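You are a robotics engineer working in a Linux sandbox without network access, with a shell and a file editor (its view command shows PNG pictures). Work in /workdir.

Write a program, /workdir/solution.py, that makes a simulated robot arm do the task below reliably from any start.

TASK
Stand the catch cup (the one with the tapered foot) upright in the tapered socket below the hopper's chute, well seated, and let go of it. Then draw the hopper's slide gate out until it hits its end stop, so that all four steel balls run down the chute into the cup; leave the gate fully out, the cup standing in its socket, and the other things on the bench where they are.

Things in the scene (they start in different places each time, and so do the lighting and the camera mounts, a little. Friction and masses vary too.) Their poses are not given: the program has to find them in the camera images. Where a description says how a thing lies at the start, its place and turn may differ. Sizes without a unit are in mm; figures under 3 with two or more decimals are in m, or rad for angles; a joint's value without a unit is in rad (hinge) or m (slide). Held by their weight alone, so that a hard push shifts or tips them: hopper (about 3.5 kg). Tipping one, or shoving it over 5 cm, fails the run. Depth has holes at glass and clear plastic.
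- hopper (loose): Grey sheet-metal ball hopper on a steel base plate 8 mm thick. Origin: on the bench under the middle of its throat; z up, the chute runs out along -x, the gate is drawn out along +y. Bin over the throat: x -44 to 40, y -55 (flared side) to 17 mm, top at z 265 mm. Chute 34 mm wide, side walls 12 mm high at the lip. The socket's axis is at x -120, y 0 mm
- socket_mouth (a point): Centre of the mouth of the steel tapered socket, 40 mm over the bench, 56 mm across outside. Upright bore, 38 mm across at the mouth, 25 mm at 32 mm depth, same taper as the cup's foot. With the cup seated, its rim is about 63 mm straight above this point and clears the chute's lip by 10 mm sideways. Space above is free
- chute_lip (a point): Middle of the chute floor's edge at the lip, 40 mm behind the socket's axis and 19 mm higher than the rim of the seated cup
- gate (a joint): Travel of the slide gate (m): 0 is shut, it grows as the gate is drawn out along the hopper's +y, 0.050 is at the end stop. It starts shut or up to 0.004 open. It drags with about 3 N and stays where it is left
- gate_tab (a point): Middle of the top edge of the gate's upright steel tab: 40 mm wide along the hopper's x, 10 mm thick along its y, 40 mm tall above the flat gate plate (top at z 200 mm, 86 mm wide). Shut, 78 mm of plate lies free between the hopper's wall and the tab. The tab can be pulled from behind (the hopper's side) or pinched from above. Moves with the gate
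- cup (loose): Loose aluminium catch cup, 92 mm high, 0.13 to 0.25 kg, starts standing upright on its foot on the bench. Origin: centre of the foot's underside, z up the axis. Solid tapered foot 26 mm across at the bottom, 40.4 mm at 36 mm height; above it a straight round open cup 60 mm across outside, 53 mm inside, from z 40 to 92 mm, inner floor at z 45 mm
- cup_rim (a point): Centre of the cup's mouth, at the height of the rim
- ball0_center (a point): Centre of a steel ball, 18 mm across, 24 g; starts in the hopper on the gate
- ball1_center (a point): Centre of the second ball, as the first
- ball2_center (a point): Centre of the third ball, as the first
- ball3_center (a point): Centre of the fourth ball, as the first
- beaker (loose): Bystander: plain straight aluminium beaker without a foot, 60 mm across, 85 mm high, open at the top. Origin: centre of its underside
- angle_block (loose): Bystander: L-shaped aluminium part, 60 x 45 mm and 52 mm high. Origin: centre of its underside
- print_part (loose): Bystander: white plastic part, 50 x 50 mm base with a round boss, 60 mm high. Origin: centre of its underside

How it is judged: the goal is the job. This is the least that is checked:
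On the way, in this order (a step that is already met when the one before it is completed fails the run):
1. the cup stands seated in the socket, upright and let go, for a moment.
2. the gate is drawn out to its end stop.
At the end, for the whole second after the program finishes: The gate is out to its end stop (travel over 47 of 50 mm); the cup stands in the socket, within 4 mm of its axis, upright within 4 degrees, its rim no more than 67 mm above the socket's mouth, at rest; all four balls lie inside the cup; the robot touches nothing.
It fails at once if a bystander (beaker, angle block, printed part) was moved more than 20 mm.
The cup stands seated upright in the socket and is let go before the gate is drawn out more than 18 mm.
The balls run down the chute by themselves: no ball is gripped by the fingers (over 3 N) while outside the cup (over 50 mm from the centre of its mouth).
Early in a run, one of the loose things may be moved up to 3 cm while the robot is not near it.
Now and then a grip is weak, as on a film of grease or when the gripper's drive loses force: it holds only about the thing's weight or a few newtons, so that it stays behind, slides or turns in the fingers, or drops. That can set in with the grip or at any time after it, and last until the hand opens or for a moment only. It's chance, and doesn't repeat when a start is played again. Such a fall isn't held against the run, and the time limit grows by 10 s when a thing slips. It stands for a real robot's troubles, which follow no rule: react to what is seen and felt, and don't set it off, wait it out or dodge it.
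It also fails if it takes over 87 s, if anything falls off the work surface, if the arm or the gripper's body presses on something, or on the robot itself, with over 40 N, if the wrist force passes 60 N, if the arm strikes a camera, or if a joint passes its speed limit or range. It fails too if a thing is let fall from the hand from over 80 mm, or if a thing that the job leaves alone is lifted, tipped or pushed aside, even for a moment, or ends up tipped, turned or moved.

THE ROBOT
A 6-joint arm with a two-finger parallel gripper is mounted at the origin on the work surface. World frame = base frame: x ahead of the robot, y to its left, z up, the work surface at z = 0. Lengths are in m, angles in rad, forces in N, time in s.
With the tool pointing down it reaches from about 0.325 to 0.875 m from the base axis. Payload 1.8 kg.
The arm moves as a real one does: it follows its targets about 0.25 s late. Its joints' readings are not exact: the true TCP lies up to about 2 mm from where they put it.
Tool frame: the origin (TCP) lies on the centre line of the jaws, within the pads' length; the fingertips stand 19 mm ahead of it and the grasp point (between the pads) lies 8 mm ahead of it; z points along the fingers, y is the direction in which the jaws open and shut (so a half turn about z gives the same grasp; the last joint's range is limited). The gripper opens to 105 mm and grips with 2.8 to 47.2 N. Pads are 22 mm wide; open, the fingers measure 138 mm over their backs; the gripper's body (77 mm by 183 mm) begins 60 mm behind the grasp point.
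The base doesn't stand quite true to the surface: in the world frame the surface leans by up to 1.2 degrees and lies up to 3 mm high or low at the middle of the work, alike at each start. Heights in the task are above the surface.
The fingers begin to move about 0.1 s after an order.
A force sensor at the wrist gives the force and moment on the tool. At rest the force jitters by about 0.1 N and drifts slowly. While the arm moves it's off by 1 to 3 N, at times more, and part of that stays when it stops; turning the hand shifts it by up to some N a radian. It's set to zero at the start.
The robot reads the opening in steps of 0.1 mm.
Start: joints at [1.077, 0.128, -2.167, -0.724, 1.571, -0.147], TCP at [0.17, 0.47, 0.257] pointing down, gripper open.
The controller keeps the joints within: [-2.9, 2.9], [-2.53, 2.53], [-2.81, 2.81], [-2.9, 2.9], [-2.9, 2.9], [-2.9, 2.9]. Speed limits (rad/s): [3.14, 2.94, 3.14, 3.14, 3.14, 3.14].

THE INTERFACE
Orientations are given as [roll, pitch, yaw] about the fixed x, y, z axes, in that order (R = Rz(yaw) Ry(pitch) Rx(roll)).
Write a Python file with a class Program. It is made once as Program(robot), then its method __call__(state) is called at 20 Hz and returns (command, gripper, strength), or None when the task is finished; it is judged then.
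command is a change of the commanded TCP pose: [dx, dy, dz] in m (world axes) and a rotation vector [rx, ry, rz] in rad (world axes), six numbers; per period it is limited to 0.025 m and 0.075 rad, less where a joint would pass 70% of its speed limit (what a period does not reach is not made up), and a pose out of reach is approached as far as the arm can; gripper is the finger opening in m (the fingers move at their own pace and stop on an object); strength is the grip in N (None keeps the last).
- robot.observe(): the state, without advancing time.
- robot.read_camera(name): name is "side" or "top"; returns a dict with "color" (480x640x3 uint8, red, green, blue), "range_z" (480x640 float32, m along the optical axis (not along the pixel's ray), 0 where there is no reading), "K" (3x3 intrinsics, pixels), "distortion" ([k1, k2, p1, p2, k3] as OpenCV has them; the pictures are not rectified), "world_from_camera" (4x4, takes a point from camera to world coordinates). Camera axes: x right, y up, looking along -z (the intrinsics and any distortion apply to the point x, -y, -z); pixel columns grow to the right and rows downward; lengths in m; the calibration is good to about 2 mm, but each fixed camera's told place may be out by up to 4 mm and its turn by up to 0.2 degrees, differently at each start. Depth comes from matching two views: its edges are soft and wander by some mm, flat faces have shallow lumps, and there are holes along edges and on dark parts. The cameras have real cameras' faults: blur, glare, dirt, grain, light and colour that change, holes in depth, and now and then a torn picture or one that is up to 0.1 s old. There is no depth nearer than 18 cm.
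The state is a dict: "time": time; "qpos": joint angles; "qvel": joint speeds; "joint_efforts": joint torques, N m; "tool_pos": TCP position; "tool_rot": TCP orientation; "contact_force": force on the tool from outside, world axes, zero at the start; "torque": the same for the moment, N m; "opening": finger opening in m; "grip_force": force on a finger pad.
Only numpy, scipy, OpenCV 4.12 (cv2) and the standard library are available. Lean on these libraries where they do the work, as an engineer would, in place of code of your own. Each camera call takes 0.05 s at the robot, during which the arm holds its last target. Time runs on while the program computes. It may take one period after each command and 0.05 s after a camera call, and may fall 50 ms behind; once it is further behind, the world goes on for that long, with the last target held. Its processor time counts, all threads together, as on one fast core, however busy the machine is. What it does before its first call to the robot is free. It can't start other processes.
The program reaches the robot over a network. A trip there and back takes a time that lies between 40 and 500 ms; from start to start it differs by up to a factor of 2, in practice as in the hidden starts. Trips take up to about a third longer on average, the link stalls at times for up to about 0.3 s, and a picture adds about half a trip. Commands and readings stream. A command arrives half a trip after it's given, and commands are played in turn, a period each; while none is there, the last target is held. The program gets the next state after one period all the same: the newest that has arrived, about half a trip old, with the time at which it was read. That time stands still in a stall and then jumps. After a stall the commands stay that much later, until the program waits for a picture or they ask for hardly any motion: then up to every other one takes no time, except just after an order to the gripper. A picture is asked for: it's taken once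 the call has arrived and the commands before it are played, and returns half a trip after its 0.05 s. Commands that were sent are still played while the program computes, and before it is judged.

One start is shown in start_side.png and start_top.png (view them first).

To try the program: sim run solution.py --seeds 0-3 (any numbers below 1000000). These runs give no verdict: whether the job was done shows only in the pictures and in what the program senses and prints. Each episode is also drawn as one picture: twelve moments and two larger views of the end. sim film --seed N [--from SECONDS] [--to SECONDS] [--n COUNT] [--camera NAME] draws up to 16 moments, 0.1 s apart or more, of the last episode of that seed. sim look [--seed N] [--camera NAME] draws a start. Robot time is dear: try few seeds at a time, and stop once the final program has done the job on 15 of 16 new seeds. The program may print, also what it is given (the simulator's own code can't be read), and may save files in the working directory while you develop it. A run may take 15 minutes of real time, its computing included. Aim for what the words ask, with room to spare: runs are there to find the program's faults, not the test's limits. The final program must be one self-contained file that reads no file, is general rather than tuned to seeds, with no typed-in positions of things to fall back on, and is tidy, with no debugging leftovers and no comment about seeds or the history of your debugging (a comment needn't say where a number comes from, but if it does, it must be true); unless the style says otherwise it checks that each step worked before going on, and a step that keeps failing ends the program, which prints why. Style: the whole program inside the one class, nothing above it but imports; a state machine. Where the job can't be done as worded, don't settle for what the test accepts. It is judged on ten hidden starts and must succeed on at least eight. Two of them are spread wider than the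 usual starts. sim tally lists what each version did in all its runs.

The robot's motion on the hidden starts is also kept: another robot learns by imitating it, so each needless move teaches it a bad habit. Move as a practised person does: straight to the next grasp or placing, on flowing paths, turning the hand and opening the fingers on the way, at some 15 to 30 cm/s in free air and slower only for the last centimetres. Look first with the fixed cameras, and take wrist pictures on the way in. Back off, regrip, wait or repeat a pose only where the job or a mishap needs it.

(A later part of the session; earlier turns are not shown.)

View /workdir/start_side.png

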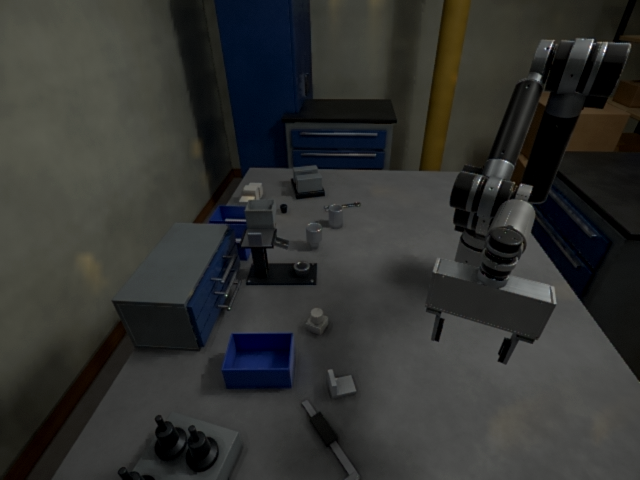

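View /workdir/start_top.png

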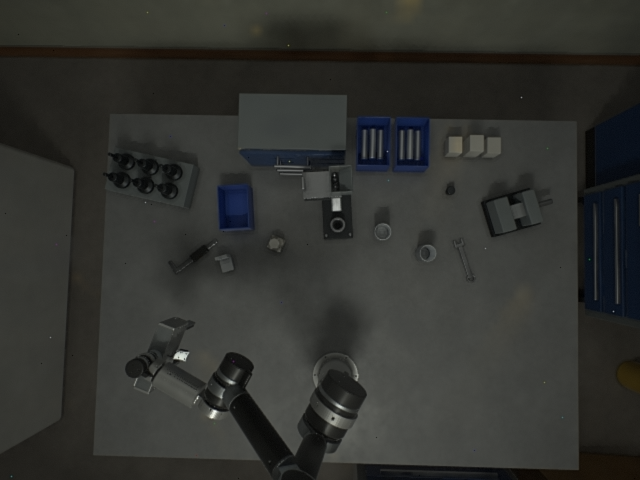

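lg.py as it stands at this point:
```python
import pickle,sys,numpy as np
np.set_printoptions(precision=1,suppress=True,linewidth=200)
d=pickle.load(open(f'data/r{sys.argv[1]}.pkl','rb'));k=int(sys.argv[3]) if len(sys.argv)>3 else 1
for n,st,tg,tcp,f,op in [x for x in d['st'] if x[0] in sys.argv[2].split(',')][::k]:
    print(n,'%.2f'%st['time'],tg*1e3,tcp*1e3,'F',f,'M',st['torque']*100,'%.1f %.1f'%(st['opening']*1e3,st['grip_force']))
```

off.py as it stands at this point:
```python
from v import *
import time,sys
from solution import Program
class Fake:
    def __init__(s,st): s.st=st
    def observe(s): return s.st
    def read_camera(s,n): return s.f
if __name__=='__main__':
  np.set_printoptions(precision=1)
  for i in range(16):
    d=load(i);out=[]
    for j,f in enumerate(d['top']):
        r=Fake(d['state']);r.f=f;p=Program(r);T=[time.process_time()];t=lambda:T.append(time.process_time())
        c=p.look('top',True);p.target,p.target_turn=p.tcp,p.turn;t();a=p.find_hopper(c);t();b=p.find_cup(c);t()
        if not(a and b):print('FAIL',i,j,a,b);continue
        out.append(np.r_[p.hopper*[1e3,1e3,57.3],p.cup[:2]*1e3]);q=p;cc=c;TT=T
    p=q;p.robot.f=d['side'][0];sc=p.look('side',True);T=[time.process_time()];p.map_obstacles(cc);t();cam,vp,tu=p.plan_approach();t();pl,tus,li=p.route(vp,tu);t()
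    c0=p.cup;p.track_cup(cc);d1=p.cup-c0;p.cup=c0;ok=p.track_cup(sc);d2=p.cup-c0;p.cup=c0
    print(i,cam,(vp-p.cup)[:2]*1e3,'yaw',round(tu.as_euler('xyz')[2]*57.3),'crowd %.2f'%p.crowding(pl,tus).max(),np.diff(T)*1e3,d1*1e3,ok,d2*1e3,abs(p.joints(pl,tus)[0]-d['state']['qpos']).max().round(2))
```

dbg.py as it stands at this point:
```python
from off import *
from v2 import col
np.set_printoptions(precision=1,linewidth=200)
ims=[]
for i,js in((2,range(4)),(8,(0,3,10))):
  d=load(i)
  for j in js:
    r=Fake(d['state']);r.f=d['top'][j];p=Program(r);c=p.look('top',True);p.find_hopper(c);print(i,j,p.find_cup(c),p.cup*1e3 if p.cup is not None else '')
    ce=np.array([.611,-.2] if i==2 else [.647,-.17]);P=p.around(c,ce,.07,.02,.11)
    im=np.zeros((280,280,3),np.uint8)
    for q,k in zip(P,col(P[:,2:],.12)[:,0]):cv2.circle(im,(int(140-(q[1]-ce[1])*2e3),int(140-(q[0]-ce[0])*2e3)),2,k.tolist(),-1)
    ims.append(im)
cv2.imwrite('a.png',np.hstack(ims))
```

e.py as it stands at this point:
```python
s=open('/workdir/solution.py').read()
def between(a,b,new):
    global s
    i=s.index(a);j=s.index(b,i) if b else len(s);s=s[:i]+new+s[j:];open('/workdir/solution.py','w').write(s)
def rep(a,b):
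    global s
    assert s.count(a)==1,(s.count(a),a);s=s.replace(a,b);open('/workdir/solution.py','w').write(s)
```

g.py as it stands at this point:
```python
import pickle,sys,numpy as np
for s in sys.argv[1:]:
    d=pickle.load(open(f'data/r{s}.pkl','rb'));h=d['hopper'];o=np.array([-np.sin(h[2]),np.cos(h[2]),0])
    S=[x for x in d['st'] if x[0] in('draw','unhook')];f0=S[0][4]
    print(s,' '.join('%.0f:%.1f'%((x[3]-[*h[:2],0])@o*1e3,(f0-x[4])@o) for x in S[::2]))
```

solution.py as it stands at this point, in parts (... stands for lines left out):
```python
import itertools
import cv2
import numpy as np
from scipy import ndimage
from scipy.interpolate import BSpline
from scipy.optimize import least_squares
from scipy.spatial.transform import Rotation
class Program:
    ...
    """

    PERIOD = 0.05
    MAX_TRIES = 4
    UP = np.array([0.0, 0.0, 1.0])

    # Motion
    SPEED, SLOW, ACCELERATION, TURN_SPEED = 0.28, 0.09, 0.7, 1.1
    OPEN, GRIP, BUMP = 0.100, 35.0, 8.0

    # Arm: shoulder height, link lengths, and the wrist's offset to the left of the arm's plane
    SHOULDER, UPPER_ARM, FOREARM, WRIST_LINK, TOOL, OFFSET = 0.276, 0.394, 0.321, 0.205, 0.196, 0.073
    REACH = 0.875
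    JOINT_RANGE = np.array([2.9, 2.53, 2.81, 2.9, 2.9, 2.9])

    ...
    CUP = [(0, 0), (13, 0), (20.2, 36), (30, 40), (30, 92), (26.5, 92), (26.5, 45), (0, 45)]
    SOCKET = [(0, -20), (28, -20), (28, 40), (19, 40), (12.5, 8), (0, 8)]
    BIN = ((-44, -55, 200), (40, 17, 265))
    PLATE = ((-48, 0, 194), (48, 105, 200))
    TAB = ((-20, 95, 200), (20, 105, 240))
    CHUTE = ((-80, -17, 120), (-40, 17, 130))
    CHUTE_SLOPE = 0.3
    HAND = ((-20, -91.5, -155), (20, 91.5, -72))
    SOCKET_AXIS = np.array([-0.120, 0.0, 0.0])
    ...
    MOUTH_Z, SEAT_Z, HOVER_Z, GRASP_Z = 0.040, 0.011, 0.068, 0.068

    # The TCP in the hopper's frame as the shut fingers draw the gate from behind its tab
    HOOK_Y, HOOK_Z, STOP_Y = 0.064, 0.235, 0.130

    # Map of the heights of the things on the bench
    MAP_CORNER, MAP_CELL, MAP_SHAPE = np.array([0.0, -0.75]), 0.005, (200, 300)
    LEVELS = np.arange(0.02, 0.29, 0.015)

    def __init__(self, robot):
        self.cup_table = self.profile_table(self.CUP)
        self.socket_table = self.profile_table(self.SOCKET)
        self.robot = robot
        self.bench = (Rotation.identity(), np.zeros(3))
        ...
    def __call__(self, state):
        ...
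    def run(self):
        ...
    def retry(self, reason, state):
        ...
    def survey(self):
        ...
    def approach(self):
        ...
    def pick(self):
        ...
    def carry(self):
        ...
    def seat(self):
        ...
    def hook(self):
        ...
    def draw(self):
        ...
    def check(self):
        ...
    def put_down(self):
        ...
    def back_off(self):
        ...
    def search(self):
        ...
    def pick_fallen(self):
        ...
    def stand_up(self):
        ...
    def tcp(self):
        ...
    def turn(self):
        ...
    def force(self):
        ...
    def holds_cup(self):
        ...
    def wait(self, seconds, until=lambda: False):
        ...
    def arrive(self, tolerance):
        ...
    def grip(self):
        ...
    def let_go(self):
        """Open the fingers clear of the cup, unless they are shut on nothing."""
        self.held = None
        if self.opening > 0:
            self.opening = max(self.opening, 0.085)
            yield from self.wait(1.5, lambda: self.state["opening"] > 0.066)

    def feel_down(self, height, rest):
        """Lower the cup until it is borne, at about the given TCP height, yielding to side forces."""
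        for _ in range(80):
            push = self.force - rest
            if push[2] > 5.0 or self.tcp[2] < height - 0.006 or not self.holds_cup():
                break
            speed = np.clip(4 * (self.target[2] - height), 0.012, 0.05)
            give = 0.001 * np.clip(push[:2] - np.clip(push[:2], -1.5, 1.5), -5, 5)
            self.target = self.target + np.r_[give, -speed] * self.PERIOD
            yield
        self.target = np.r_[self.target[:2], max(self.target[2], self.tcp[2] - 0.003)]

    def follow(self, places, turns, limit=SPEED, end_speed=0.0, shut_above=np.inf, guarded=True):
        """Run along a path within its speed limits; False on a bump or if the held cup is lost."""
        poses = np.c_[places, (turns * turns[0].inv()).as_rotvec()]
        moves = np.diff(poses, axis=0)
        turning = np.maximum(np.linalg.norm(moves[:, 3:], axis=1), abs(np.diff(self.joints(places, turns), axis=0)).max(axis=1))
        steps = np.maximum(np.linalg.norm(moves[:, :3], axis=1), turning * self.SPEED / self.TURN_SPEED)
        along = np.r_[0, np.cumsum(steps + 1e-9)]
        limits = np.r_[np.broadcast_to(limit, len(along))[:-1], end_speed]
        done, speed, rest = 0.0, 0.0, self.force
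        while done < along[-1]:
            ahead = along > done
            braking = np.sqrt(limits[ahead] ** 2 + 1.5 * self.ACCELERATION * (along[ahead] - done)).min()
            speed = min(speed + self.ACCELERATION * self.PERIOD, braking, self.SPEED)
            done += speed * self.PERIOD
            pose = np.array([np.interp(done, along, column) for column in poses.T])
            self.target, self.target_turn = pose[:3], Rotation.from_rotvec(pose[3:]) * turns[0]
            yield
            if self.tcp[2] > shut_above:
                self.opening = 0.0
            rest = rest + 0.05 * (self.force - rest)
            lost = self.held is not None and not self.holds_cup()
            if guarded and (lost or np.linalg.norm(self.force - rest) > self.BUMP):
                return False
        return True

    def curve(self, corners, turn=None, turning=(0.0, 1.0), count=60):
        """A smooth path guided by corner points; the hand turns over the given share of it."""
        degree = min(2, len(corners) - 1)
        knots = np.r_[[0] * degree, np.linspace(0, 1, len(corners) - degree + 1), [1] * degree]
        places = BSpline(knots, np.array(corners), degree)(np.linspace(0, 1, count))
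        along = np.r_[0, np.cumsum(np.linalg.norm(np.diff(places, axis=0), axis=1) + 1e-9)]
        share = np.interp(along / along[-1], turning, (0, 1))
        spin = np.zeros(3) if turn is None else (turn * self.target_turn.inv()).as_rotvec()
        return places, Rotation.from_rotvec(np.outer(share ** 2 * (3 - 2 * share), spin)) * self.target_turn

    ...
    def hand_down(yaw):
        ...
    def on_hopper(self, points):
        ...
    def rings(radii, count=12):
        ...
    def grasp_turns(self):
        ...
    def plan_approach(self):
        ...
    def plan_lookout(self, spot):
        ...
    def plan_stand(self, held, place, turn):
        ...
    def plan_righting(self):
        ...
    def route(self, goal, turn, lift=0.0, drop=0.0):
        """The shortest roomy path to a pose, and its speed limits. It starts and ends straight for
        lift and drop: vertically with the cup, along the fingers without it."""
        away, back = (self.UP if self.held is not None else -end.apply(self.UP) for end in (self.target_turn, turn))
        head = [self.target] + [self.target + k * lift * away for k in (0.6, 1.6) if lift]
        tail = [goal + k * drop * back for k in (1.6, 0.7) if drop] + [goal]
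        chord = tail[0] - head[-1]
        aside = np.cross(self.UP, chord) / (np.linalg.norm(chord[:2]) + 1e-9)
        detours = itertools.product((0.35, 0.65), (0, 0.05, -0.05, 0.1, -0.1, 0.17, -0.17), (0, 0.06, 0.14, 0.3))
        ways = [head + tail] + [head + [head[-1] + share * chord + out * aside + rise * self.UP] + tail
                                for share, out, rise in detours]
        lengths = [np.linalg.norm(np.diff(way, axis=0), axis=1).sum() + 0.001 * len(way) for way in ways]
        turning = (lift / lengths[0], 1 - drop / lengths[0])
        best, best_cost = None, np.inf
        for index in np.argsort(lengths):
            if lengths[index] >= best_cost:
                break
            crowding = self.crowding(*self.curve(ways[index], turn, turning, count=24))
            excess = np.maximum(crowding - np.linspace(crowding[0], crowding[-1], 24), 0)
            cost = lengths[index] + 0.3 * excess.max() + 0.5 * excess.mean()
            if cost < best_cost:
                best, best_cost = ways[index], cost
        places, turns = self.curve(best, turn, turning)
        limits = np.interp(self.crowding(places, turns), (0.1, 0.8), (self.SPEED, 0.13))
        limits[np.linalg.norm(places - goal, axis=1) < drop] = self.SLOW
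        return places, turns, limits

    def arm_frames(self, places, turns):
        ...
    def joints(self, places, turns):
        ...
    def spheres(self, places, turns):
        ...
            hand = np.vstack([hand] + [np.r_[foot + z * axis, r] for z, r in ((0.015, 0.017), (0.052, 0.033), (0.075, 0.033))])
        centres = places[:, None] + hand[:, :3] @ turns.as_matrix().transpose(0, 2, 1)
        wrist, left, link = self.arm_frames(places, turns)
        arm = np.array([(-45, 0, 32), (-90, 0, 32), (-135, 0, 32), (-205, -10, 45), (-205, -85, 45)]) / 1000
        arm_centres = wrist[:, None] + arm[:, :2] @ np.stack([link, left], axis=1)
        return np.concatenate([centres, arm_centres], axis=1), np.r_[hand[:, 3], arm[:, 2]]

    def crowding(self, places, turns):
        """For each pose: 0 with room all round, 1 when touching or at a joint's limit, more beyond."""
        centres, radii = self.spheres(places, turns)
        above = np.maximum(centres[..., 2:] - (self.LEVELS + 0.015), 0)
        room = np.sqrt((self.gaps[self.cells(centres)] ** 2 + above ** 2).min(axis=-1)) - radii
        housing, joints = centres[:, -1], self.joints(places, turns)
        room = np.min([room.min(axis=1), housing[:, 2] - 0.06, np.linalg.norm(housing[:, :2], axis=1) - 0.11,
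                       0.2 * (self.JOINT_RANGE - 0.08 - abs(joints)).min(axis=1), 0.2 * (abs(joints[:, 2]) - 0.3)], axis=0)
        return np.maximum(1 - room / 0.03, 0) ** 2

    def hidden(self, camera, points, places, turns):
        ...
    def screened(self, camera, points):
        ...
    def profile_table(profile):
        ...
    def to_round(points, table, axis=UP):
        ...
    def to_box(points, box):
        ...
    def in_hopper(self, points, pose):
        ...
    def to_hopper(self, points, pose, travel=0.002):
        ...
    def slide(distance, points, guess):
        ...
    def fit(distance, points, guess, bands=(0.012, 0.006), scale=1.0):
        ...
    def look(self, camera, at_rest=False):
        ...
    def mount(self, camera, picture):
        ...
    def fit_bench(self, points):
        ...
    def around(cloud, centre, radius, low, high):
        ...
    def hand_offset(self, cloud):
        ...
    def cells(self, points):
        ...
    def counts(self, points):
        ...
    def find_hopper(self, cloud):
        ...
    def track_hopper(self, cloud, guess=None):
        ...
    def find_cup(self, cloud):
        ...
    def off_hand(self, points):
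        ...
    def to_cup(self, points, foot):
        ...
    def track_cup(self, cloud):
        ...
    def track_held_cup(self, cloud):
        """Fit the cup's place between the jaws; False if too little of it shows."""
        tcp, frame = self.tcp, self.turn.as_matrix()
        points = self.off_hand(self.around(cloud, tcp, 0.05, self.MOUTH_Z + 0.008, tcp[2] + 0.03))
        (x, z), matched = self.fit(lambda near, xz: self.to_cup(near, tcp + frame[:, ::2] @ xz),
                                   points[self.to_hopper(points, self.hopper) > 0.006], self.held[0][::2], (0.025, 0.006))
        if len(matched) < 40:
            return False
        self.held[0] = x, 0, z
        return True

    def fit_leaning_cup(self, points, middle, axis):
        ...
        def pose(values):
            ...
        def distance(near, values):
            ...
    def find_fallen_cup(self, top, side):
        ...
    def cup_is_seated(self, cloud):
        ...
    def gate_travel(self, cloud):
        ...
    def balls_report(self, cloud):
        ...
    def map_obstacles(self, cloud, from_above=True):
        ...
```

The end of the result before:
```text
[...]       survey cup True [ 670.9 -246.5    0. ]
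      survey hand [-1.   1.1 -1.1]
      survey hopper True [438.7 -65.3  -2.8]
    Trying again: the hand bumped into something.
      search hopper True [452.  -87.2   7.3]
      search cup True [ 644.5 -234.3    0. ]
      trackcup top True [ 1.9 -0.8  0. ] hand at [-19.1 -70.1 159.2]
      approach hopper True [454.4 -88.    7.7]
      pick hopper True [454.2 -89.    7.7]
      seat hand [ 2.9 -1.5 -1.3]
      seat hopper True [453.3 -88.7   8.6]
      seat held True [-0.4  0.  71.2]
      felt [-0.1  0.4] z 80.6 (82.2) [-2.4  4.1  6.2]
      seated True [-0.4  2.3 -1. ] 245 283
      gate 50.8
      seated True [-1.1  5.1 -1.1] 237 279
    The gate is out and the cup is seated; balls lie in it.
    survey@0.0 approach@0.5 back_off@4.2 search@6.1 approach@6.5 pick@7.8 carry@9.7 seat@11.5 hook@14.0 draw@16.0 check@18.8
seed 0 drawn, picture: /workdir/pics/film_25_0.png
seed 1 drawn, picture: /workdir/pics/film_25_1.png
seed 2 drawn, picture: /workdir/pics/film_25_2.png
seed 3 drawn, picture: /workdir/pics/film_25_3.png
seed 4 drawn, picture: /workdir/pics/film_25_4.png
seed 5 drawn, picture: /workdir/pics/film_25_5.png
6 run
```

```bash
cd /workdir; cat > pk.py <<'E'
import pickle,sys,numpy as np,itertools
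for s in sys.argv[1:]:
    d=pickle.load(open(f'data/r{s}.pkl','rb'))
    print(s,' '.join('%s %.0f@%.1f'%(n,*max((np.linalg.norm(x[4]),x[1]['time']) for x in g)) for n,g in itertools.groupby(d['st'],lambda x:x[0])))
E
python3 pk.py 0 1 2 3 4 5; python3 lg.py 5 approach 3 | sed -n 10,26p; python3 lg.py 4 seat,hook 2 | sed -n 8,32p;  python3 lg.py 1 seat,hook 2 | sed -n 8,24p; python3 g.py 0 1 2 3 4 5; sim film --seed 5 --from 2.6 --to 4.6 --n 8 --camera top
```

```text
0 survey 0@0.0 approach 2@2.8 pick 5@6.1 carry 7@8.4 seat 8@8.7 hook 27@11.8 draw 12@16.4 check 7@16.8
1 survey 0@0.0 approach 3@3.4 pick 5@5.9 carry 7@6.7 seat 12@10.0 hook 13@10.0 draw 10@14.5 check 3@15.0
2 survey 0@0.0 approach 3@2.8 pick 3@5.7 carry 6@6.7 seat 5@10.6 hook 28@11.8 draw 8@15.8 check 3@16.2
3 survey 0@0.0 approach 2@2.7 pick 2@3.7 carry 6@5.8 seat 7@9.7 hook 20@10.2 draw 8@14.2 check 2@14.8
4 survey 0@0.0 approach 4@3.6 pick 4@4.9 carry 6@6.7 seat 10@10.8 hook 30@11.1 draw 5@15.5 check 3@15.7
5 survey 0@0.0 approach 4@3.2 back_off 11@4.2 search 3@6.2 approach 5@7.4 pick 4@8.7 carry 5@10.3 seat 4@13.9 hook 20@14.2 draw 9@18.2 check 2@18.8
approach 1.94 [281.7 162.9 239.5] [251.1 250.3 249.5] F [ 0.5  0.4 -0.1] M [ 0.3 -0.6 -0.4] 100.0 0.0
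approach 2.10 [291.  141.1 237.6] [266.5 210.6 247. ] F [ 2.1 -0.7  1.1] M [-3.1 -2.9 -0.1] 100.0 0.0
approach 2.25 [300.1 120.4 235.6] [278.8 178.9 244.3] F [-0.2 -0.4  0.5] M [-2.5 -4.2 -0.8] 100.0 0.0
approach 2.40 [309.3 100.3 233.4] [287.7 153.1 240.6] F [ 0.2 -1.4  0.2] M [-1.6 -5.5 -1.6] 100.0 0.0
approach 2.55 [321.6  74.1 230.4] [296.4 131.3 238.9] F [ 1.2 -0.3 -0.1] M [-1.2 -5.7 -0.9] 100.0 0.0
approach 2.70 [338.6  39.7 226. ] [306.2 110.3 238.7] F [1.5 0.4 0.7] M [ 0.2 -4.5 -1.6] 100.0 0.0
approach 2.85 [357.9   2.8 220.5] [317.6  86.1 236.1] F [ 1.1  0.4 -0. ] M [ 1.7 -7.5 -1.9] 100.0 0.0
approach 3.00 [378.3 -33.4 214.4] [329.8  56.  229.6] F [ 1.7 -1.5  0.9] M [-0.7 -8.4 -2.8] 100.0 0.0
approach 3.15 [399.6 -68.9 207.6] [346.6  21.8 223.6] F [ 1.  -1.7  0.4] M [-2.6 -9.  -2.5] 100.0 0.0
approach 3.30 [ 422.1 -103.6  199.9] [366.4 -13.7 218.3] F [ 1.2 -0.2  2.6] M [-1.6 -9.9 -4. ] 100.0 0.0
approach 3.45 [ 445.8 -137.2  191.4] [387.2 -49.1 212.2] F [-0.1 -1.   0.4] M [ -3.9 -10.4  -3.3] 100.0 0.0
approach 3.60 [ 466.9 -165.   183.5] [409.2 -83.9 205.3] F [ 0.8  0.5 -0.4] M [ -4.2 -11.2  -4.5] 100.0 0.0
approach 3.68 [ 482.3 -183.9  177.5] [ 421.9 -102.9  201.1] F [ 2.4  0.6 -0.4] M [ -4.5 -11.1  -4.8] 100.0 0.0
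approach 3.90 [ 496.5 -200.4  171.7] [ 453.2 -147.4  189. ] F [ 2.8 -0.4 -1.5] M [-10.2 -15.8  -4.8] 100.0 0.0
approach 4.05 [ 511.1 -216.4  165.7] [ 468.6 -167.9  182.7] F [ 3.  -1.3  0.8] M [ -6.9 -13.2  -5.7] 100.0 0.0
approach 4.20 [ 526.7 -232.6  159.2] [ 484.  -185.9  178.9] F [ 1.8 -0.8  0.5] M [ -6.8 -12.3  -4.6] 100.0 0.0
approach 6.70 [ 496.9 -386.5  235.5] [ 489.1 -391.   240.9] F [ 2.5 -1.2  0. ] M [-10.9 -15.8  -9.2] 100.0 0.0
seat 9.21 [499.3  -3.7 119.8] [491.7  -1.7 136.1] F [ 0.2  3.1 -1.3] M [ 7.3  0.5 -2.7] 59.4 35.0
seat 9.32 [499.3  -3.7 112.5] [494.3  -2.1 137.9] F [ 0.2  3.3 -1.3] M [ 7.   1.2 -2.9] 59.4 35.0
seat 9.42 [499.3  -3.7 108.1] [498.5  -2.8 137.8] F [ 0.5  3.4 -1. ] M [ 7.  -2.4 -2.9] 59.4 35.0
seat 9.52 [499.3  -3.7 103.1] [499.6  -3.1 131. ] F [ 1.1  2.6 -1.3] M [ 7.4 -1.2 -2.9] 59.4 35.0
seat 9.62 [499.3  -3.7  98.1] [499.6  -3.3 122.2] F [ 0.6  2.7 -1.6] M [ 6.  -0.  -3.1] 59.4 35.0
seat 9.72 [499.3  -3.7  93.1] [499.9  -3.4 115.1] F [ 0.3  3.2 -1.2] M [ 6.9 -0.2 -2.6] 59.4 35.0
seat 9.82 [499.3  -3.7  88.9] [500.7  -3.7 109.8] F [ 0.3  2.5 -1.6] M [ 6.7 -0.7 -2.8] 59.4 35.0
seat 9.93 [499.3  -3.7  86.3] [501.5  -3.9 105.4] F [ 0.5  2.8 -1.3] M [ 7.6 -0.5 -2.8] 59.4 35.0
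seat 10.02 [499.3  -3.7  84.6] [501.9  -4.  101.1] F [ 0.2  2.4 -1.6] M [ 5.3  0.2 -3.6] 59.4 35.0
seat 10.12 [499.3  -3.7  83.4] [502.1  -3.4  96.2] F [-1.   3.8 -1.2] M [23.  27.2 -1. ] 59.4 35.0
seat 10.22 [499.3  -3.7  82.2] [501.1  -3.   91.6] F [-0.2  4.4 -1. ] M [23.3 16.1 -2.4] 59.4 35.0
seat 10.32 [499.3  -3.7  81. ] [500.3  -3.   88.2] F [-0.6  3.9 -1.5] M [30.5 19.2 -1.7] 59.4 35.0
seat 10.42 [499.3  -3.7  79.8] [500.   -2.9  86.4] F [-1.2  4.7 -0.9] M [41.4 30.3 -1.8] 59.4 35.0
seat 10.53 [499.2  -3.6  78.6] [499.8  -2.9  84.8] F [-1.8  5.8 -0.2] M [72.2 41.9 -1.4] 59.4 35.0
seat 10.62 [499.1  -3.3  77.4] [499.8  -2.8  83.7] F [-2.2  8.9  1.7] M [141.9  52.6   0. ] 59.4 35.0
seat 10.72 [499.   -2.9  76.2] [499.8  -2.8  82.5] F [-2.2  9.1  1.9] M [150.4  55.   -0.2] 59.4 35.0
seat 10.82 [498.9  -2.5  75. ] [499.8  -2.8  81.3] F [-2.3  9.1  1.9] M [146.1  56.7   0. ] 59.4 35.0
hook 10.92 [498.8  -2.3  77.4] [499.9  -2.9  80.4] F [-5.9  9.9  9.2] M [156.1 126.5   2. ] 59.4 35.0
hook 11.02 [498.8  -2.3  77.4] [500.5  -2.9  80.1] F [-12.7   6.2  19.6] M [ 75.2 255.4   0.6] 59.4 35.0
hook 11.12 [498.8  -2.3  77.4] [501.2  -2.9  80. ] F [-13.9   4.8  25.6] M [ 50.1 275.2  -2. ] 59.4 35.0
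hook 11.22 [498.8  -2.3  79.1] [501.   -2.8  79. ] F [0.4 3.  0.4] M [ 5.5 -2.  -2.8] 67.2 0.0
hook 11.32 [498.9  -2.3  87.9] [500.9  -2.7  78.9] F [0.3 3.  0.1] M [ 6.6 -0.5 -3.2] 82.2 0.0
hook 11.42 [499.2  -2.5 103.6] [500.7  -2.5  78.7] F [ 0.1  3.1 -0. ] M [ 7.1 -0.5 -3.3] 84.6 0.0
hook 11.52 [500.1  -2.9 126.3] [499.5  -2.3  77.4] F [ 0.8  3.2 -0.4] M [ 6.6 -3.8 -3.4] 85.0 0.0
hook 11.62 [502.7  -2.9 154. ] [497.   -1.9  78.2] F [ 0.1  2.7 -1.3] M [ 7.4 -0.8 -2.8] 85.0 0.0
seat 8.93 [487.9 -29.3 123.7] [473.4 -37.9 136.8] F [-2.9 -0.8 -2.1] M [-4.7  0.9 -0.2] 59.6 35.0
seat 9.03 [487.9 -29.3 116.5] [474.5 -35.3 136.6] F [-3.3 -1.  -2. ] M [-2.4  8.6 -1. ] 59.6 35.0
seat 9.12 [487.9 -29.3 109.3] [480.2 -32.6 134.9] F [-2.7 -0.4 -1.1] M [-1.2 -0.6 -0.7] 59.6 35.0
seat 9.22 [487.9 -29.3 106.3] [484.6 -30.4 129.7] F [-1.5 -0.4 -1.4] M [-0.9 -2.2 -0.3] 59.6 35.0
seat 9.32 [487.9 -29.3 101.3] [486.3 -29.3 122.5] F [-2.7 -0.5 -1.8] M [-0.9 -0.7 -0.5] 59.6 35.0
seat 9.43 [487.9 -29.3  96.3] [486.9 -29.  115.2] F [-2.6 -0.3 -2.2] M [-1.6  0.3 -0.6] 59.6 35.0
seat 9.53 [487.9 -29.3  91.3] [487.4 -28.9 110.1] F [-2.8 -0.5 -2.1] M [-2.5  1.1 -0.1] 59.6 35.0
seat 9.62 [487.9 -29.3  87.1] [488.3 -29.  106.1] F [-2.6 -0.9 -1.4] M [-1.8  0.7 -0.6] 59.6 35.0
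seat 9.72 [487.9 -29.3  84.5] [489.  -29.1 101.8] F [-2.4 -0.9 -1.7] M [-2.5  4.  -1.2] 59.6 35.0
seat 9.82 [487.8 -29.3  82.8] [489.1 -29.3  96.7] F [-5.3 -1.9  0.2] M [-37.   71.8  -0.5] 59.6 35.0
seat 9.93 [487.4 -29.6  81.6] [489.1 -29.5  92. ] F [-9.2 -5.   1.8] M [-102.6  145.6    0.8] 59.6 35.0
hook 10.03 [487.1 -29.8  85.2] [488.9 -29.8  88.2] F [-11.3  -6.2   3.3] M [-122.8  195.3    1. ] 59.6 35.0
hook 10.12 [487.1 -29.8  85.2] [489.  -29.8  85.6] F [-9.5 -3.9  2.3] M [-76.2 157.8   0.5] 59.6 35.0
hook 10.22 [487.1 -29.8  85.2] [489.1 -29.8  84. ] F [-7.6 -4.1  0.1] M [-70.6  99.1  -1.9] 59.9 13.4
hook 10.32 [487.1 -29.8  86.9] [489.5 -29.8  84.1] F [-2.8 -0.6 -0.2] M [-1.6  4.4  0.3] 72.8 0.0
hook 10.43 [487.1 -29.8  95.7] [489.5 -29.8  84.1] F [-2.6 -0.9  0.1] M [-5.5  2.9 -0.9] 83.4 0.0
hook 10.53 [486.7 -29.9 111.4] [489.9 -29.7  84.9] F [-2.  -0.9  0.1] M [-2.5 -2.  -0.1] 84.8 0.0
0 62:0.0 63:-0.2 64:0.2 64:0.0 64:-0.3 65:-0.2 66:0.2 69:0.2 74:-0.1 80:0.2 85:3.8 91:3.9 97:3.5 102:3.8 109:3.6 115:3.5 119:2.8 123:3.1 125:3.2 127:3.4 128:3.3 129:2.9 130:2.9 130:5.9 130:7.0 131:6.6 132:6.5 132:6.0 132:5.3 131:-0.4
1 63:0.0 64:1.6 65:0.6 65:0.4 65:0.4 65:0.8 66:0.5 70:0.6 74:1.0 80:0.6 86:4.6 92:4.9 98:3.5 104:4.1 110:3.9 116:4.3 120:3.7 123:4.3 125:3.7 127:4.0 128:3.8 129:3.9 129:5.9 130:8.7 130:8.4 131:8.0 131:8.9 131:4.9 130:0.1
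2 62:0.0 63:-0.4 64:-0.1 64:-0.1 64:-0.0 64:-0.1 66:0.1 70:0.0 75:-0.3 81:2.7 86:3.4 92:3.1 98:2.9 104:3.3 110:3.1 116:3.7 120:3.1 124:2.7 126:2.8 127:2.7 128:4.3 128:6.3 129:6.3 129:6.3 130:6.1 130:5.7 130:0.8
3 61:0.0 62:0.7 63:0.7 64:0.7 64:0.9 65:1.0 67:1.0 71:1.3 76:0.7 81:4.6 87:4.0 93:4.5 99:4.3 105:4.5 111:4.3 116:4.1 120:4.1 123:4.0 125:4.1 127:4.0 128:3.8 129:3.6 129:7.2 130:7.9 130:7.9 131:8.0 131:7.0 130:0.8
4 62:0.0 63:0.5 64:0.1 64:0.3 64:-0.0 64:0.1 66:0.3 69:0.6 74:0.2 80:0.9 84:3.9 90:4.0 97:3.3 103:3.4 109:3.9 114:3.7 119:4.2 123:3.4 125:3.2 127:3.6 128:3.7 129:5.2 129:6.9 129:7.3 130:7.7 130:7.2 130:6.4 130:6.3
5 64:0.0 65:0.8 65:0.7 65:0.4 65:0.4 65:0.5 67:0.8 71:0.5 76:0.4 81:4.0 86:3.8 93:4.0 99:4.4 105:3.9 111:3.8 117:3.5 121:3.7 124:3.6 126:3.2 127:3.8 128:3.6 129:4.1 129:6.9 130:6.0 131:5.7 131:5.5 131:5.3 132:2.1 129:0.8
picture: /workdir/pics/part_0_5.png
```

View /workdir/pics/part_0_5.png

```bash
cd /workdir; python3 lg.py 5 back_off 1 | head -14; cat > dbg.py <<'E'
from off import *
from scipy.spatial.transform import Rotation as Ro
np.set_printoptions(precision=2,linewidth=200)
d=pickle.load(open('data/r5.pkl','rb'))
r=Fake(d['pics'][0][2]);r.f=d['pics'][0][3];p=Program(r);c=p.look('top',True);p.find_hopper(c);p.find_cup(c);p.map_obstacles(c)
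for x in d['st']:
    if 3.3<x[1]['time']<4.5:
        p.state=x[1];T=Ro.concatenate([p.turn]);ce,ra=p.spheres(p.tcp[None],T);dd=p.to_hopper(ce[0],p.hopper)-ra;k=dd.argmin()
        print('%.2f'%x[1]['time'],p.crowding(p.tcp[None],T),k,len(ra),dd[k].round(3),p.in_hopper(ce[0,k],p.hopper)*1e3,x[4],x[1]['qpos'])
E
python3 dbg.py
```

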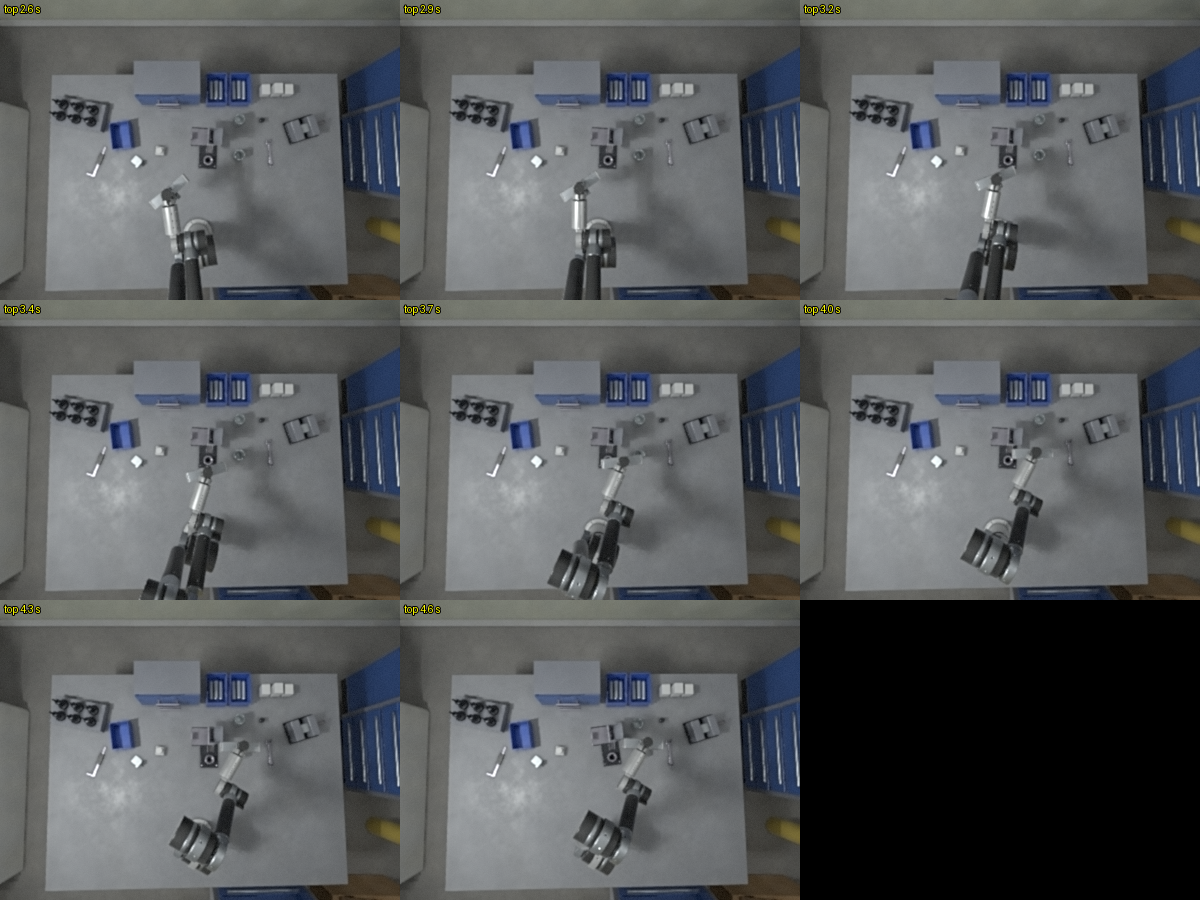

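```text
back_off 4.25 [ 488.8 -191.5  179. ] [ 488.8 -191.5  177.3] F [-9.8  4.3  1.4] M [46.8 98.2 87. ] 100.0 0.0
back_off 4.30 [ 488.8 -191.5  182.5] [ 493.8 -197.1  175.6] F [-4.4  0.1  2.1] M [ 4.6 40.8 45.6] 100.0 0.0
back_off 4.35 [ 488.8 -191.5  187.8] [ 498.9 -202.7  173.9] F [-1.6  0.7  1.6] M [ 6.7 28.3 37.5] 100.0 0.0
back_off 4.40 [ 488.8 -191.5  194.3] [ 503.7 -208.1  171.9] F [-1.3  0.3  0.6] M [ 4.6 24.4 32.2] 100.0 0.0
back_off 4.45 [ 488.8 -191.5  201. ] [ 508.7 -213.4  170. ] F [-0.2  0.5  1. ] M [-1.9 12.2 22.6] 100.0 0.0
back_off 4.50 [ 488.8 -191.5  207.6] [ 512.2 -217.3  167.9] F [ 2.  -1.7  0.1] M [-16.  -13.9   3.8] 100.0 0.0
back_off 4.55 [ 488.8 -191.5  214.3] [ 512.1 -217.4  166.1] F [ 0.8 -0.3 -2.1] M [-1.2 -7.3 -5.1] 100.0 0.0
back_off 4.60 [ 488.8 -191.5  222.4] [ 509.9 -215.9  167.3] F [ 4.2 -1.  -1.3] M [-11.8 -25.4  -5.5] 100.0 0.0
back_off 4.65 [ 488.8 -194.2  231.5] [ 504.5 -212.5  171. ] F [ 2.8 -0.7 -1.9] M [-12.  -12.2  -5.7] 100.0 0.0
back_off 4.70 [ 488.8 -204.7  236.2] [ 499.5 -208.5  178. ] F [ 1.8 -0.4 -1.1] M [-5.7 -9.5 -6.1] 100.0 0.0
back_off 4.75 [ 488.8 -217.8  238.9] [ 496.3 -205.2  187. ] F [1.6 1.1 0.2] M [-4.4 -9.8 -5.3] 100.0 0.0
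back_off 4.80 [ 488.8 -231.7  240.5] [ 494.3 -202.8  196.1] F [ 1.  -0.4 -0.9] M [ -5.4 -11.1  -5.6] 100.0 0.0
back_off 4.85 [ 488.8 -245.7  241.6] [ 492.7 -201.   204. ] F [1.1 0.2 0.4] M [ -7.3 -16.1  -5.6] 100.0 0.0
back_off 4.90 [ 488.8 -259.6  242.2] [ 490.1 -199.2  209.8] F [ 1.8  0.1 -0.1] M [ -9.  -13.7  -6.8] 100.0 0.0
3.35 [0.] 15 24 0.085 [-160.29  -31.53  351.53] [2.32 0.26 0.91] [-0.28 -0.08 -2.59 -0.94  1.58 -0.58]
3.40 [0.] 13 24 0.084 [-165.87  -10.51  349.43] [ 0.95 -0.55 -0.21] [-0.31 -0.05 -2.57 -0.95  1.58 -0.58]
3.45 [0.] 14 24 0.083 [-148.95  -55.78  297.36] [-0.1  -0.97  0.36] [-0.33 -0.02 -2.55 -0.97  1.58 -0.58]
3.50 [0.] 14 24 0.077 [-142.91  -67.59  295.14] [ 0.66 -1.04 -0.51] [-0.35  0.01 -2.53 -0.98  1.59 -0.57]
3.55 [0.] 14 24 0.073 [-136.71  -79.25  292.84] [ 2.24 -1.47  0.26] [-0.38  0.04 -2.51 -0.99  1.59 -0.57]
3.60 [0.] 14 24 0.07 [-130.32  -90.76  290.44] [ 0.77  0.52 -0.41] [-0.4   0.08 -2.49 -1.    1.59 -0.56]
3.65 [0.] 12 24 0.064 [-130.68  -67.81  287.89] [ 1.55  1.02 -1.37] [-0.41  0.11 -2.47 -1.01  1.59 -0.56]
3.68 [0.] 12 24 0.06 [-125.67  -75.17  286.16] [ 2.44  0.61 -0.44] [-0.42  0.13 -2.45 -1.01  1.59 -0.55]
3.68 [0.] 12 24 0.06 [-125.67  -75.17  286.16] [ 2.44  0.61 -0.44] [-0.42  0.13 -2.45 -1.01  1.59 -0.55]
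3.80 [0.] 10 24 0.044 [-112.88  -65.26  279.71] [ 2.38 -1.44 -0.62] [-0.46  0.2  -2.39 -1.02  1.59 -0.54]
3.85 [0.] 10 24 0.038 [-105.15  -74.88  276.82] [ 2.56 -2.03 -1.36] [-0.47  0.23 -2.37 -1.02  1.59 -0.53]
3.90 [0.] 8 24 0.032 [-101.84  -48.68  273.96] [ 2.79 -0.37 -1.5 ] [-0.48  0.25 -2.34 -1.03  1.59 -0.53]
3.95 [0.03] 8 24 0.025 [-95.55 -55.88 271.33] [ 1.78 -0.7   0.24] [-0.49  0.27 -2.32 -1.03  1.59 -0.53]
4.00 [0.07] 8 24 0.02 [-89.84 -62.25 269.25] [ 3.03 -0.33 -0.23] [-0.5   0.29 -2.3  -1.03  1.59 -0.52]
4.05 [0.23] 8 24 0.015 [-84.24 -68.23 267.68] [ 2.96 -1.28  0.81] [-0.51  0.31 -2.29 -1.03  1.59 -0.52]
4.10 [0.47] 6 24 0.01 [-80.98 -39.   266.34] [ 1.3  -0.71 -0.01] [-0.51  0.33 -2.27 -1.03  1.59 -0.52]
4.15 [0.78] 6 24 0.004 [-75.17 -44.56 265.05] [ 1.36 -0.76 -0.11] [-0.52  0.34 -2.25 -1.03  1.59 -0.52]
4.20 [1.05] 6 24 -0.002 [-69.37 -50.06 263.68] [ 1.78 -0.81  0.48] [-0.52  0.36 -2.23 -1.03  1.59 -0.52]
4.25 [1.36] 6 24 -0.007 [-64.11 -55.32 261.95] [-9.83  4.25  1.41] [-0.53  0.38 -2.21 -1.03  1.59 -0.52]
4.30 [1.44] 6 24 -0.011 [-58.53 -60.53 260.27] [-4.43  0.12  2.08] [-0.53  0.39 -2.2  -1.03  1.59 -0.51]
4.35 [1.44] 6 24 -0.013 [-52.91 -65.74 258.51] [-1.58  0.69  1.58] [-0.54  0.41 -2.18 -1.02  1.59 -0.51]
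4.40 [1.44] 6 24 -0.011 [-47.41 -70.83 256.55] [-1.32  0.26  0.57] [-0.54  0.42 -2.16 -1.02  1.59 -0.51]
4.45 [1.36] 6 24 -0.006 [-41.9  -75.86 254.59] [-0.25  0.45  0.99] [-0.54  0.44 -2.14 -1.02  1.59 -0.51]
```

```bash
cd /workdir; python3 - <<'E'
from e import *
between("        detours = itertools.product((0.35","        limits = np.interp",'''        detours = itertools.product(((0.35,), (0.7,), (0.15, 0.5), (0.5, 0.9), (0.1, 0.9)),
                                    (0, 0.05, -0.05, 0.1, -0.1, 0.17, -0.17), (0, 0.06, 0.12, 0.19))
        ways = [head + tail] + [head + [head[-1] + share * chord + out * aside + rise * self.UP for share in shares] + tail
                                for shares, out, rise in detours if out or rise]
        lengths = [np.linalg.norm(np.diff(way, axis=0), axis=1).sum() + 0.005 * len(way) for way in ways]
        turning = (lift / lengths[0], 1 - drop / lengths[0])
        best, best_cost = None, np.inf
        for index in np.argsort(lengths):
            if lengths[index] >= best_cost:
                break
            places, turns = self.curve(ways[index], turn, turning, count=8 + int(lengths[index] / 0.025))
            crowding = self.crowding(places, turns, margin=0.045)
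            from_ends = np.linalg.norm(places[:, None] - places[[0, -1]], axis=2)
            unavoidable = (crowding[[0, -1]] * np.clip(1.5 - from_ends / 0.08, 0, 1)).max(axis=1)
            cost = lengths[index] + np.maximum(crowding + 2 * crowding ** 2 - unavoidable - 2 * unavoidable ** 2, 0).max()
            if cost < best_cost:
                best, best_cost = ways[index], cost
        places, turns = self.curve(best, turn, turning)
''')
rep("def crowding(self, places, turns):","def crowding(self, places, turns, margin=0.03):")
rep("1 - room / 0.03, 0)","1 - room / margin, 0)")
rep("0.2 * (self.JOINT_RANGE - 0.08","0.3 * (self.JOINT_RANGE - 0.08")
rep('''(np.linspace(0, 1, count))
        along = np.r_[0, np.cumsum(np.linalg.norm(np.diff(places, axis=0), axis=1) + 1e-9)]
        share = np.interp(along / along[-1], turning, (0, 1))''','''
        fine, even = np.linspace(0, 1, 100), np.linspace(0, 1, count)
        along = np.r_[0, np.cumsum(np.linalg.norm(np.diff(spline(fine), axis=0), axis=1) + 1e-9)]
        places, share = spline(np.interp(even, along / along[-1], fine)), np.interp(even, turning, (0, 1))''')
rep("places = BSpline(","spline = BSpline(")
rep("count=60","count=80")
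rep("above = np.maximum(centres[..., 2:] - (self.LEVELS + 0.015), 0)","above = np.maximum(np.float32(centres[..., 2:] - 0.015) - self.LEVELS, 0)")
rep("np.arange(0.02, 0.29, 0.015)","np.arange(0.02, 0.29, 0.015, dtype=np.float32)")
rep('''        turning = np.maximum(np.linalg.norm(moves[:, 3:], axis=1), abs(np.diff(self.joints(places, turns), axis=0)).max(axis=1))
        steps = np.maximum(np.linalg.norm(moves[:, :3], axis=1), turning * self.SPEED / self.TURN_SPEED)
''','''        steps = self.SPEED * np.max([np.linalg.norm(moves[:, :3], axis=1) / self.SPEED,
                                     np.linalg.norm(moves[:, 3:], axis=1) / self.TURN_SPEED,
                                     abs(np.diff(self.joints(places, turns), axis=0)).max(axis=1) / self.JOINT_SPEED], axis=0)
''')
rep("    SPEED, SLOW, ACCELERATION, TURN_SPEED = 0.28, 0.09, 0.7, 1.1\n","    SPEED, SLOW, ACCELERATION = 0.28, 0.09, 0.7\n    TURN_SPEED, JOINT_SPEED = 1.1, 1.5\n")
between("    def feel_down","    def follow",'''    def feel_down(self, height, rest):
        """Lower the cup until it is borne or the TCP is at the given height, yielding to side forces."""
        for _ in range(60):
            push = self.force - rest
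            if push[2] > 5.0 or self.tcp[2] < height + 0.002 or not self.holds_cup():
                break
            speed = np.clip(4 * (self.target[2] - height + 0.001), 0.002, 0.05)
            give = 0.001 * np.clip(push[:2] - np.clip(push[:2], -1.0, 1.0), -5, 5)
            self.target = self.target + np.r_[give, -speed] * self.PERIOD
            yield
        self.target = np.r_[self.target[:2], max(self.target[2], self.tcp[2] - 0.001)]

''')
rep("self.held[0] = x, 0, z","self.held[0] = x, 0, z if abs(z - self.held[0][2]) > 0.005 else self.held[0][2]")
rep('''"""Fit the cup's place between the jaws; False if too little of it shows."""''','''"""Fit the cup's place between the jaws, its depth only if it slid; False if too little shows."""''')
E
cat > pl.py <<'E'
from off import *
np.set_printoptions(precision=2);rng=np.random.default_rng(0)
for i in range(16):
    d=load(i);r=Fake(d['state']);r.f=d['top'][0];p=Program(r);c=p.look('top',True);p.find_hopper(c);p.find_cup(c);p.map_obstacles(c);r.f=d['side'][0];p.look('side',True);p.opening=.1
    o=[];cam,vp,tu=p.plan_approach()
    def go(*a,**k):
        t=time.process_time();pl,ts,li=p.route(*a,**k);t=time.process_time()-t
        o.append('room %3.0f len %.2f zmax %.2f t %.2f |'%((1-p.crowding(pl,ts,.06).max()**.5)*60,np.linalg.norm(np.diff(pl,axis=0),axis=1).sum(),pl[:,2].max(),t));p.target,p.target_turn=pl[-1],ts[-1]
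    go(vp,tu);ts,co=p.grasp_turns();go(p.cup+[0,0,.068],ts[int(co.argmin())],drop=.045);p.held=np.array([[0,0,.068],[0,0,-1.]]);p.opening=.04
    go(p.on_hopper(p.SOCKET_AXIS+[-.008,0,.136]),p.hand_down(p.hopper[2]),lift=.045);print(i,*o)
E
cat > sf.py <<'E'
from off import *
import solution
np.set_printoptions(precision=1,linewidth=200);rng=np.random.default_rng(0)
for thr in(1,.012,.008):
  print(thr)
  for i in range(5):
    d=pickle.load(open(f'data/r{i}.pkl','rb'));r=Fake(d['pics'][0][2]);r.f=d['pics'][0][3];p=Program(r);p.look('top',True);H=[];ex=[]
    for n,cur,st,f in d['pics'][1:]:
        if n!='side':continue
        r.f=f;r.st=st;c=p.look('side',cur=='survey');z=np.where(f['range_z']>0,f['range_z'],np.nan);c[np.hypot(*np.gradient(z))>thr]=np.nan
        if cur in('hook','check'):
            p.cup=np.r_[np.mean(H,0)[:2]/1e3,.011];P=p.around(c,p.cup,.04,.046,.118);ex.append((p.fit(p.to_cup,P,p.cup)[0]-p.cup)*1e3);continue
        for k in range(3):
            p.hopper=d['hopper']+rng.normal(size=3)*[.005,.005,.02];ok=p.track_hopper(c);H.append(p.hopper*[1e3,1e3,57.3])
            if not ok:print('no')
        if cur=='seat':
            c-=p.hand_offset(c);p.held=np.array([[0,0,.06],[0,0,-1.]]);p.track_held_cup(c);ex.append(p.held[0]*1e3)
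    print(i,np.mean(H,0),np.std(H,0),*ex)
E
export OMP_NUM_THREADS=1 OPENBLAS_NUM_THREADS=1; python3 pl.py; python3 sf.py
```

```text
0 room  45 len 0.93 zmax 0.34 t 0.05 | room  25 len 0.09 zmax 0.15 t 0.00 | room  15 len 0.39 zmax 0.14 t 0.00 |
1 room  48 len 0.77 zmax 0.25 t 0.00 | room  28 len 0.19 zmax 0.15 t 0.00 | room  13 len 0.34 zmax 0.14 t 0.01 |
2 room  30 len 0.95 zmax 0.37 t 0.10 | room   6 len 0.12 zmax 0.15 t 0.00 | room   6 len 0.36 zmax 0.14 t 0.02 |
3 room  48 len 0.78 zmax 0.26 t 0.00 | room  60 len 0.09 zmax 0.15 t 0.00 | room  16 len 0.32 zmax 0.14 t 0.01 |
4 room  39 len 0.81 zmax 0.26 t 0.01 | room  26 len 0.09 zmax 0.15 t 0.00 | room  16 len 0.34 zmax 0.18 t 0.01 |
5 room  43 len 1.01 zmax 0.38 t 0.08 | room   6 len 0.12 zmax 0.15 t 0.00 | room   6 len 0.56 zmax 0.26 t 0.07 |
6 room  47 len 0.77 zmax 0.26 t 0.00 | room  20 len 0.09 zmax 0.15 t 0.00 | room  13 len 0.25 zmax 0.14 t 0.00 |
7 room  42 len 0.73 zmax 0.25 t 0.01 | room  29 len 0.09 zmax 0.15 t 0.00 | room  17 len 0.27 zmax 0.18 t 0.01 |
8 room  44 len 0.81 zmax 0.25 t 0.01 | room  23 len 0.15 zmax 0.15 t 0.00 | room  14 len 0.36 zmax 0.14 t 0.01 |
9 room  43 len 0.95 zmax 0.25 t 0.01 | room  17 len 0.09 zmax 0.15 t 0.00 | room  13 len 0.42 zmax 0.14 t 0.00 |
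10 room  41 len 0.91 zmax 0.25 t 0.01 | room  25 len 0.12 zmax 0.15 t 0.00 | room  15 len 0.44 zmax 0.14 t 0.01 |
11 room  44 len 0.89 zmax 0.25 t 0.01 | room  32 len 0.09 zmax 0.15 t 0.00 | room  14 len 0.62 zmax 0.20 t 0.03 |
12 room  51 len 0.93 zmax 0.26 t 0.03 | room  26 len 0.09 zmax 0.15 t 0.00 | room  16 len 0.55 zmax 0.18 t 0.01 |
13 room  39 len 0.93 zmax 0.25 t 0.03 | room  25 len 0.12 zmax 0.15 t 0.00 | room  17 len 0.40 zmax 0.20 t 0.02 |
14 room  48 len 0.87 zmax 0.29 t 0.04 | room  32 len 0.09 zmax 0.15 t 0.00 | room  11 len 0.32 zmax 0.14 t 0.00 |
15 room  53 len 0.72 zmax 0.25 t 0.02 | room  60 len 0.09 zmax 0.15 t 0.00 | room  18 len 0.30 zmax 0.14 t 0.00 |
1
0 [450.6 -23.3 -13.2] [0.3 0.4 0.2] [ 5.5  0.  72.9] [-0.1  3.8  1.4] [0.4 3.9 0.2]
1 [480.1 -34.7  21.8] [0.3 1.  0.6] [-8.4  0.  68.8] [ 0.5  3.2 -2.1] [ 1.6  4.2 -0.2]
2 [479.2 -62.7  -7.9] [2.3 4.5 1.4] [ 2.   0.  73.9] [ 0.2  5.7 -1.5] [ 3.5  6.3 -1.1]
3 [439.   15.2   7.8] [3.2 2.4 1.3] [ 0.8  0.  70.8] [-1.3  3.9  2.3] [-1.3  3.6  1.1]
4 [500.4  -4.7 -10.5] [0.4 0.6 0.4] [ 5.   0.  70.6] [-2.4  2.8  0.1] [-0.8  0.4  0.2]
0.012
0 [450.7 -22.2 -13.7] [0.3 2.  1. ] [ 4.8  0.  72.6] [0.1 3.1 2.8] [2.3 2.7 0.9]
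1 [480.1 -34.   21.4] [0.9 2.1 1.2] [-7.8  0.  67.7] [ 1.1  2.6 -2.2] [1.2 3.6 0.4]
2 [479.  -62.2  -8.1] [2.5 4.1 1.6] [ 1.1  0.  74.5] [ 0.6  5.1 -1.7] [ 4.2  5.6 -1. ]
3 [437.2  16.8   7. ] [1.8 2.  1. ] [ 1.1  0.  70.1] [0.5 2.3 2.5] [0.4 2.1 1.7]
4 [500.2  -4.2 -10.7] [0.3 0.5 0.3] [ 3.7  0.  68.7] [-1.6  2.6  0.9] [-0.9  0.1  0.5]
0.008
0 [451.1 -22.2 -13.7] [0.6 1.8 0.9] [ 4.4  0.  72. ] [-0.3  3.   2.2] [2.1 2.7 0.7]
1 [480.2 -33.9  21.5] [0.9 2.5 1.4] [-8.2  0.  67.7] [ 1.4  2.6 -2. ] [ 1.1  3.6 -0.2]
2 [479.5 -62.3  -8.1] [1.8 4.2 1.6] [ 1.2  0.  74.8] [-0.   5.2 -1.3] [ 3.6  5.6 -1.1]
3 [439.5  15.6   7.7] [2.  1.8 0.9] [ 0.9  0.  70.1] [-1.9  3.5  3.1] [-2.3  3.4  0.2]
4 [499.8  -3.8 -10.9] [0.5 0.6 0.4] [ 2.7  0.  69.2] [-1.2  2.3  1.8] [-0.4 -0.3  0. ]
```

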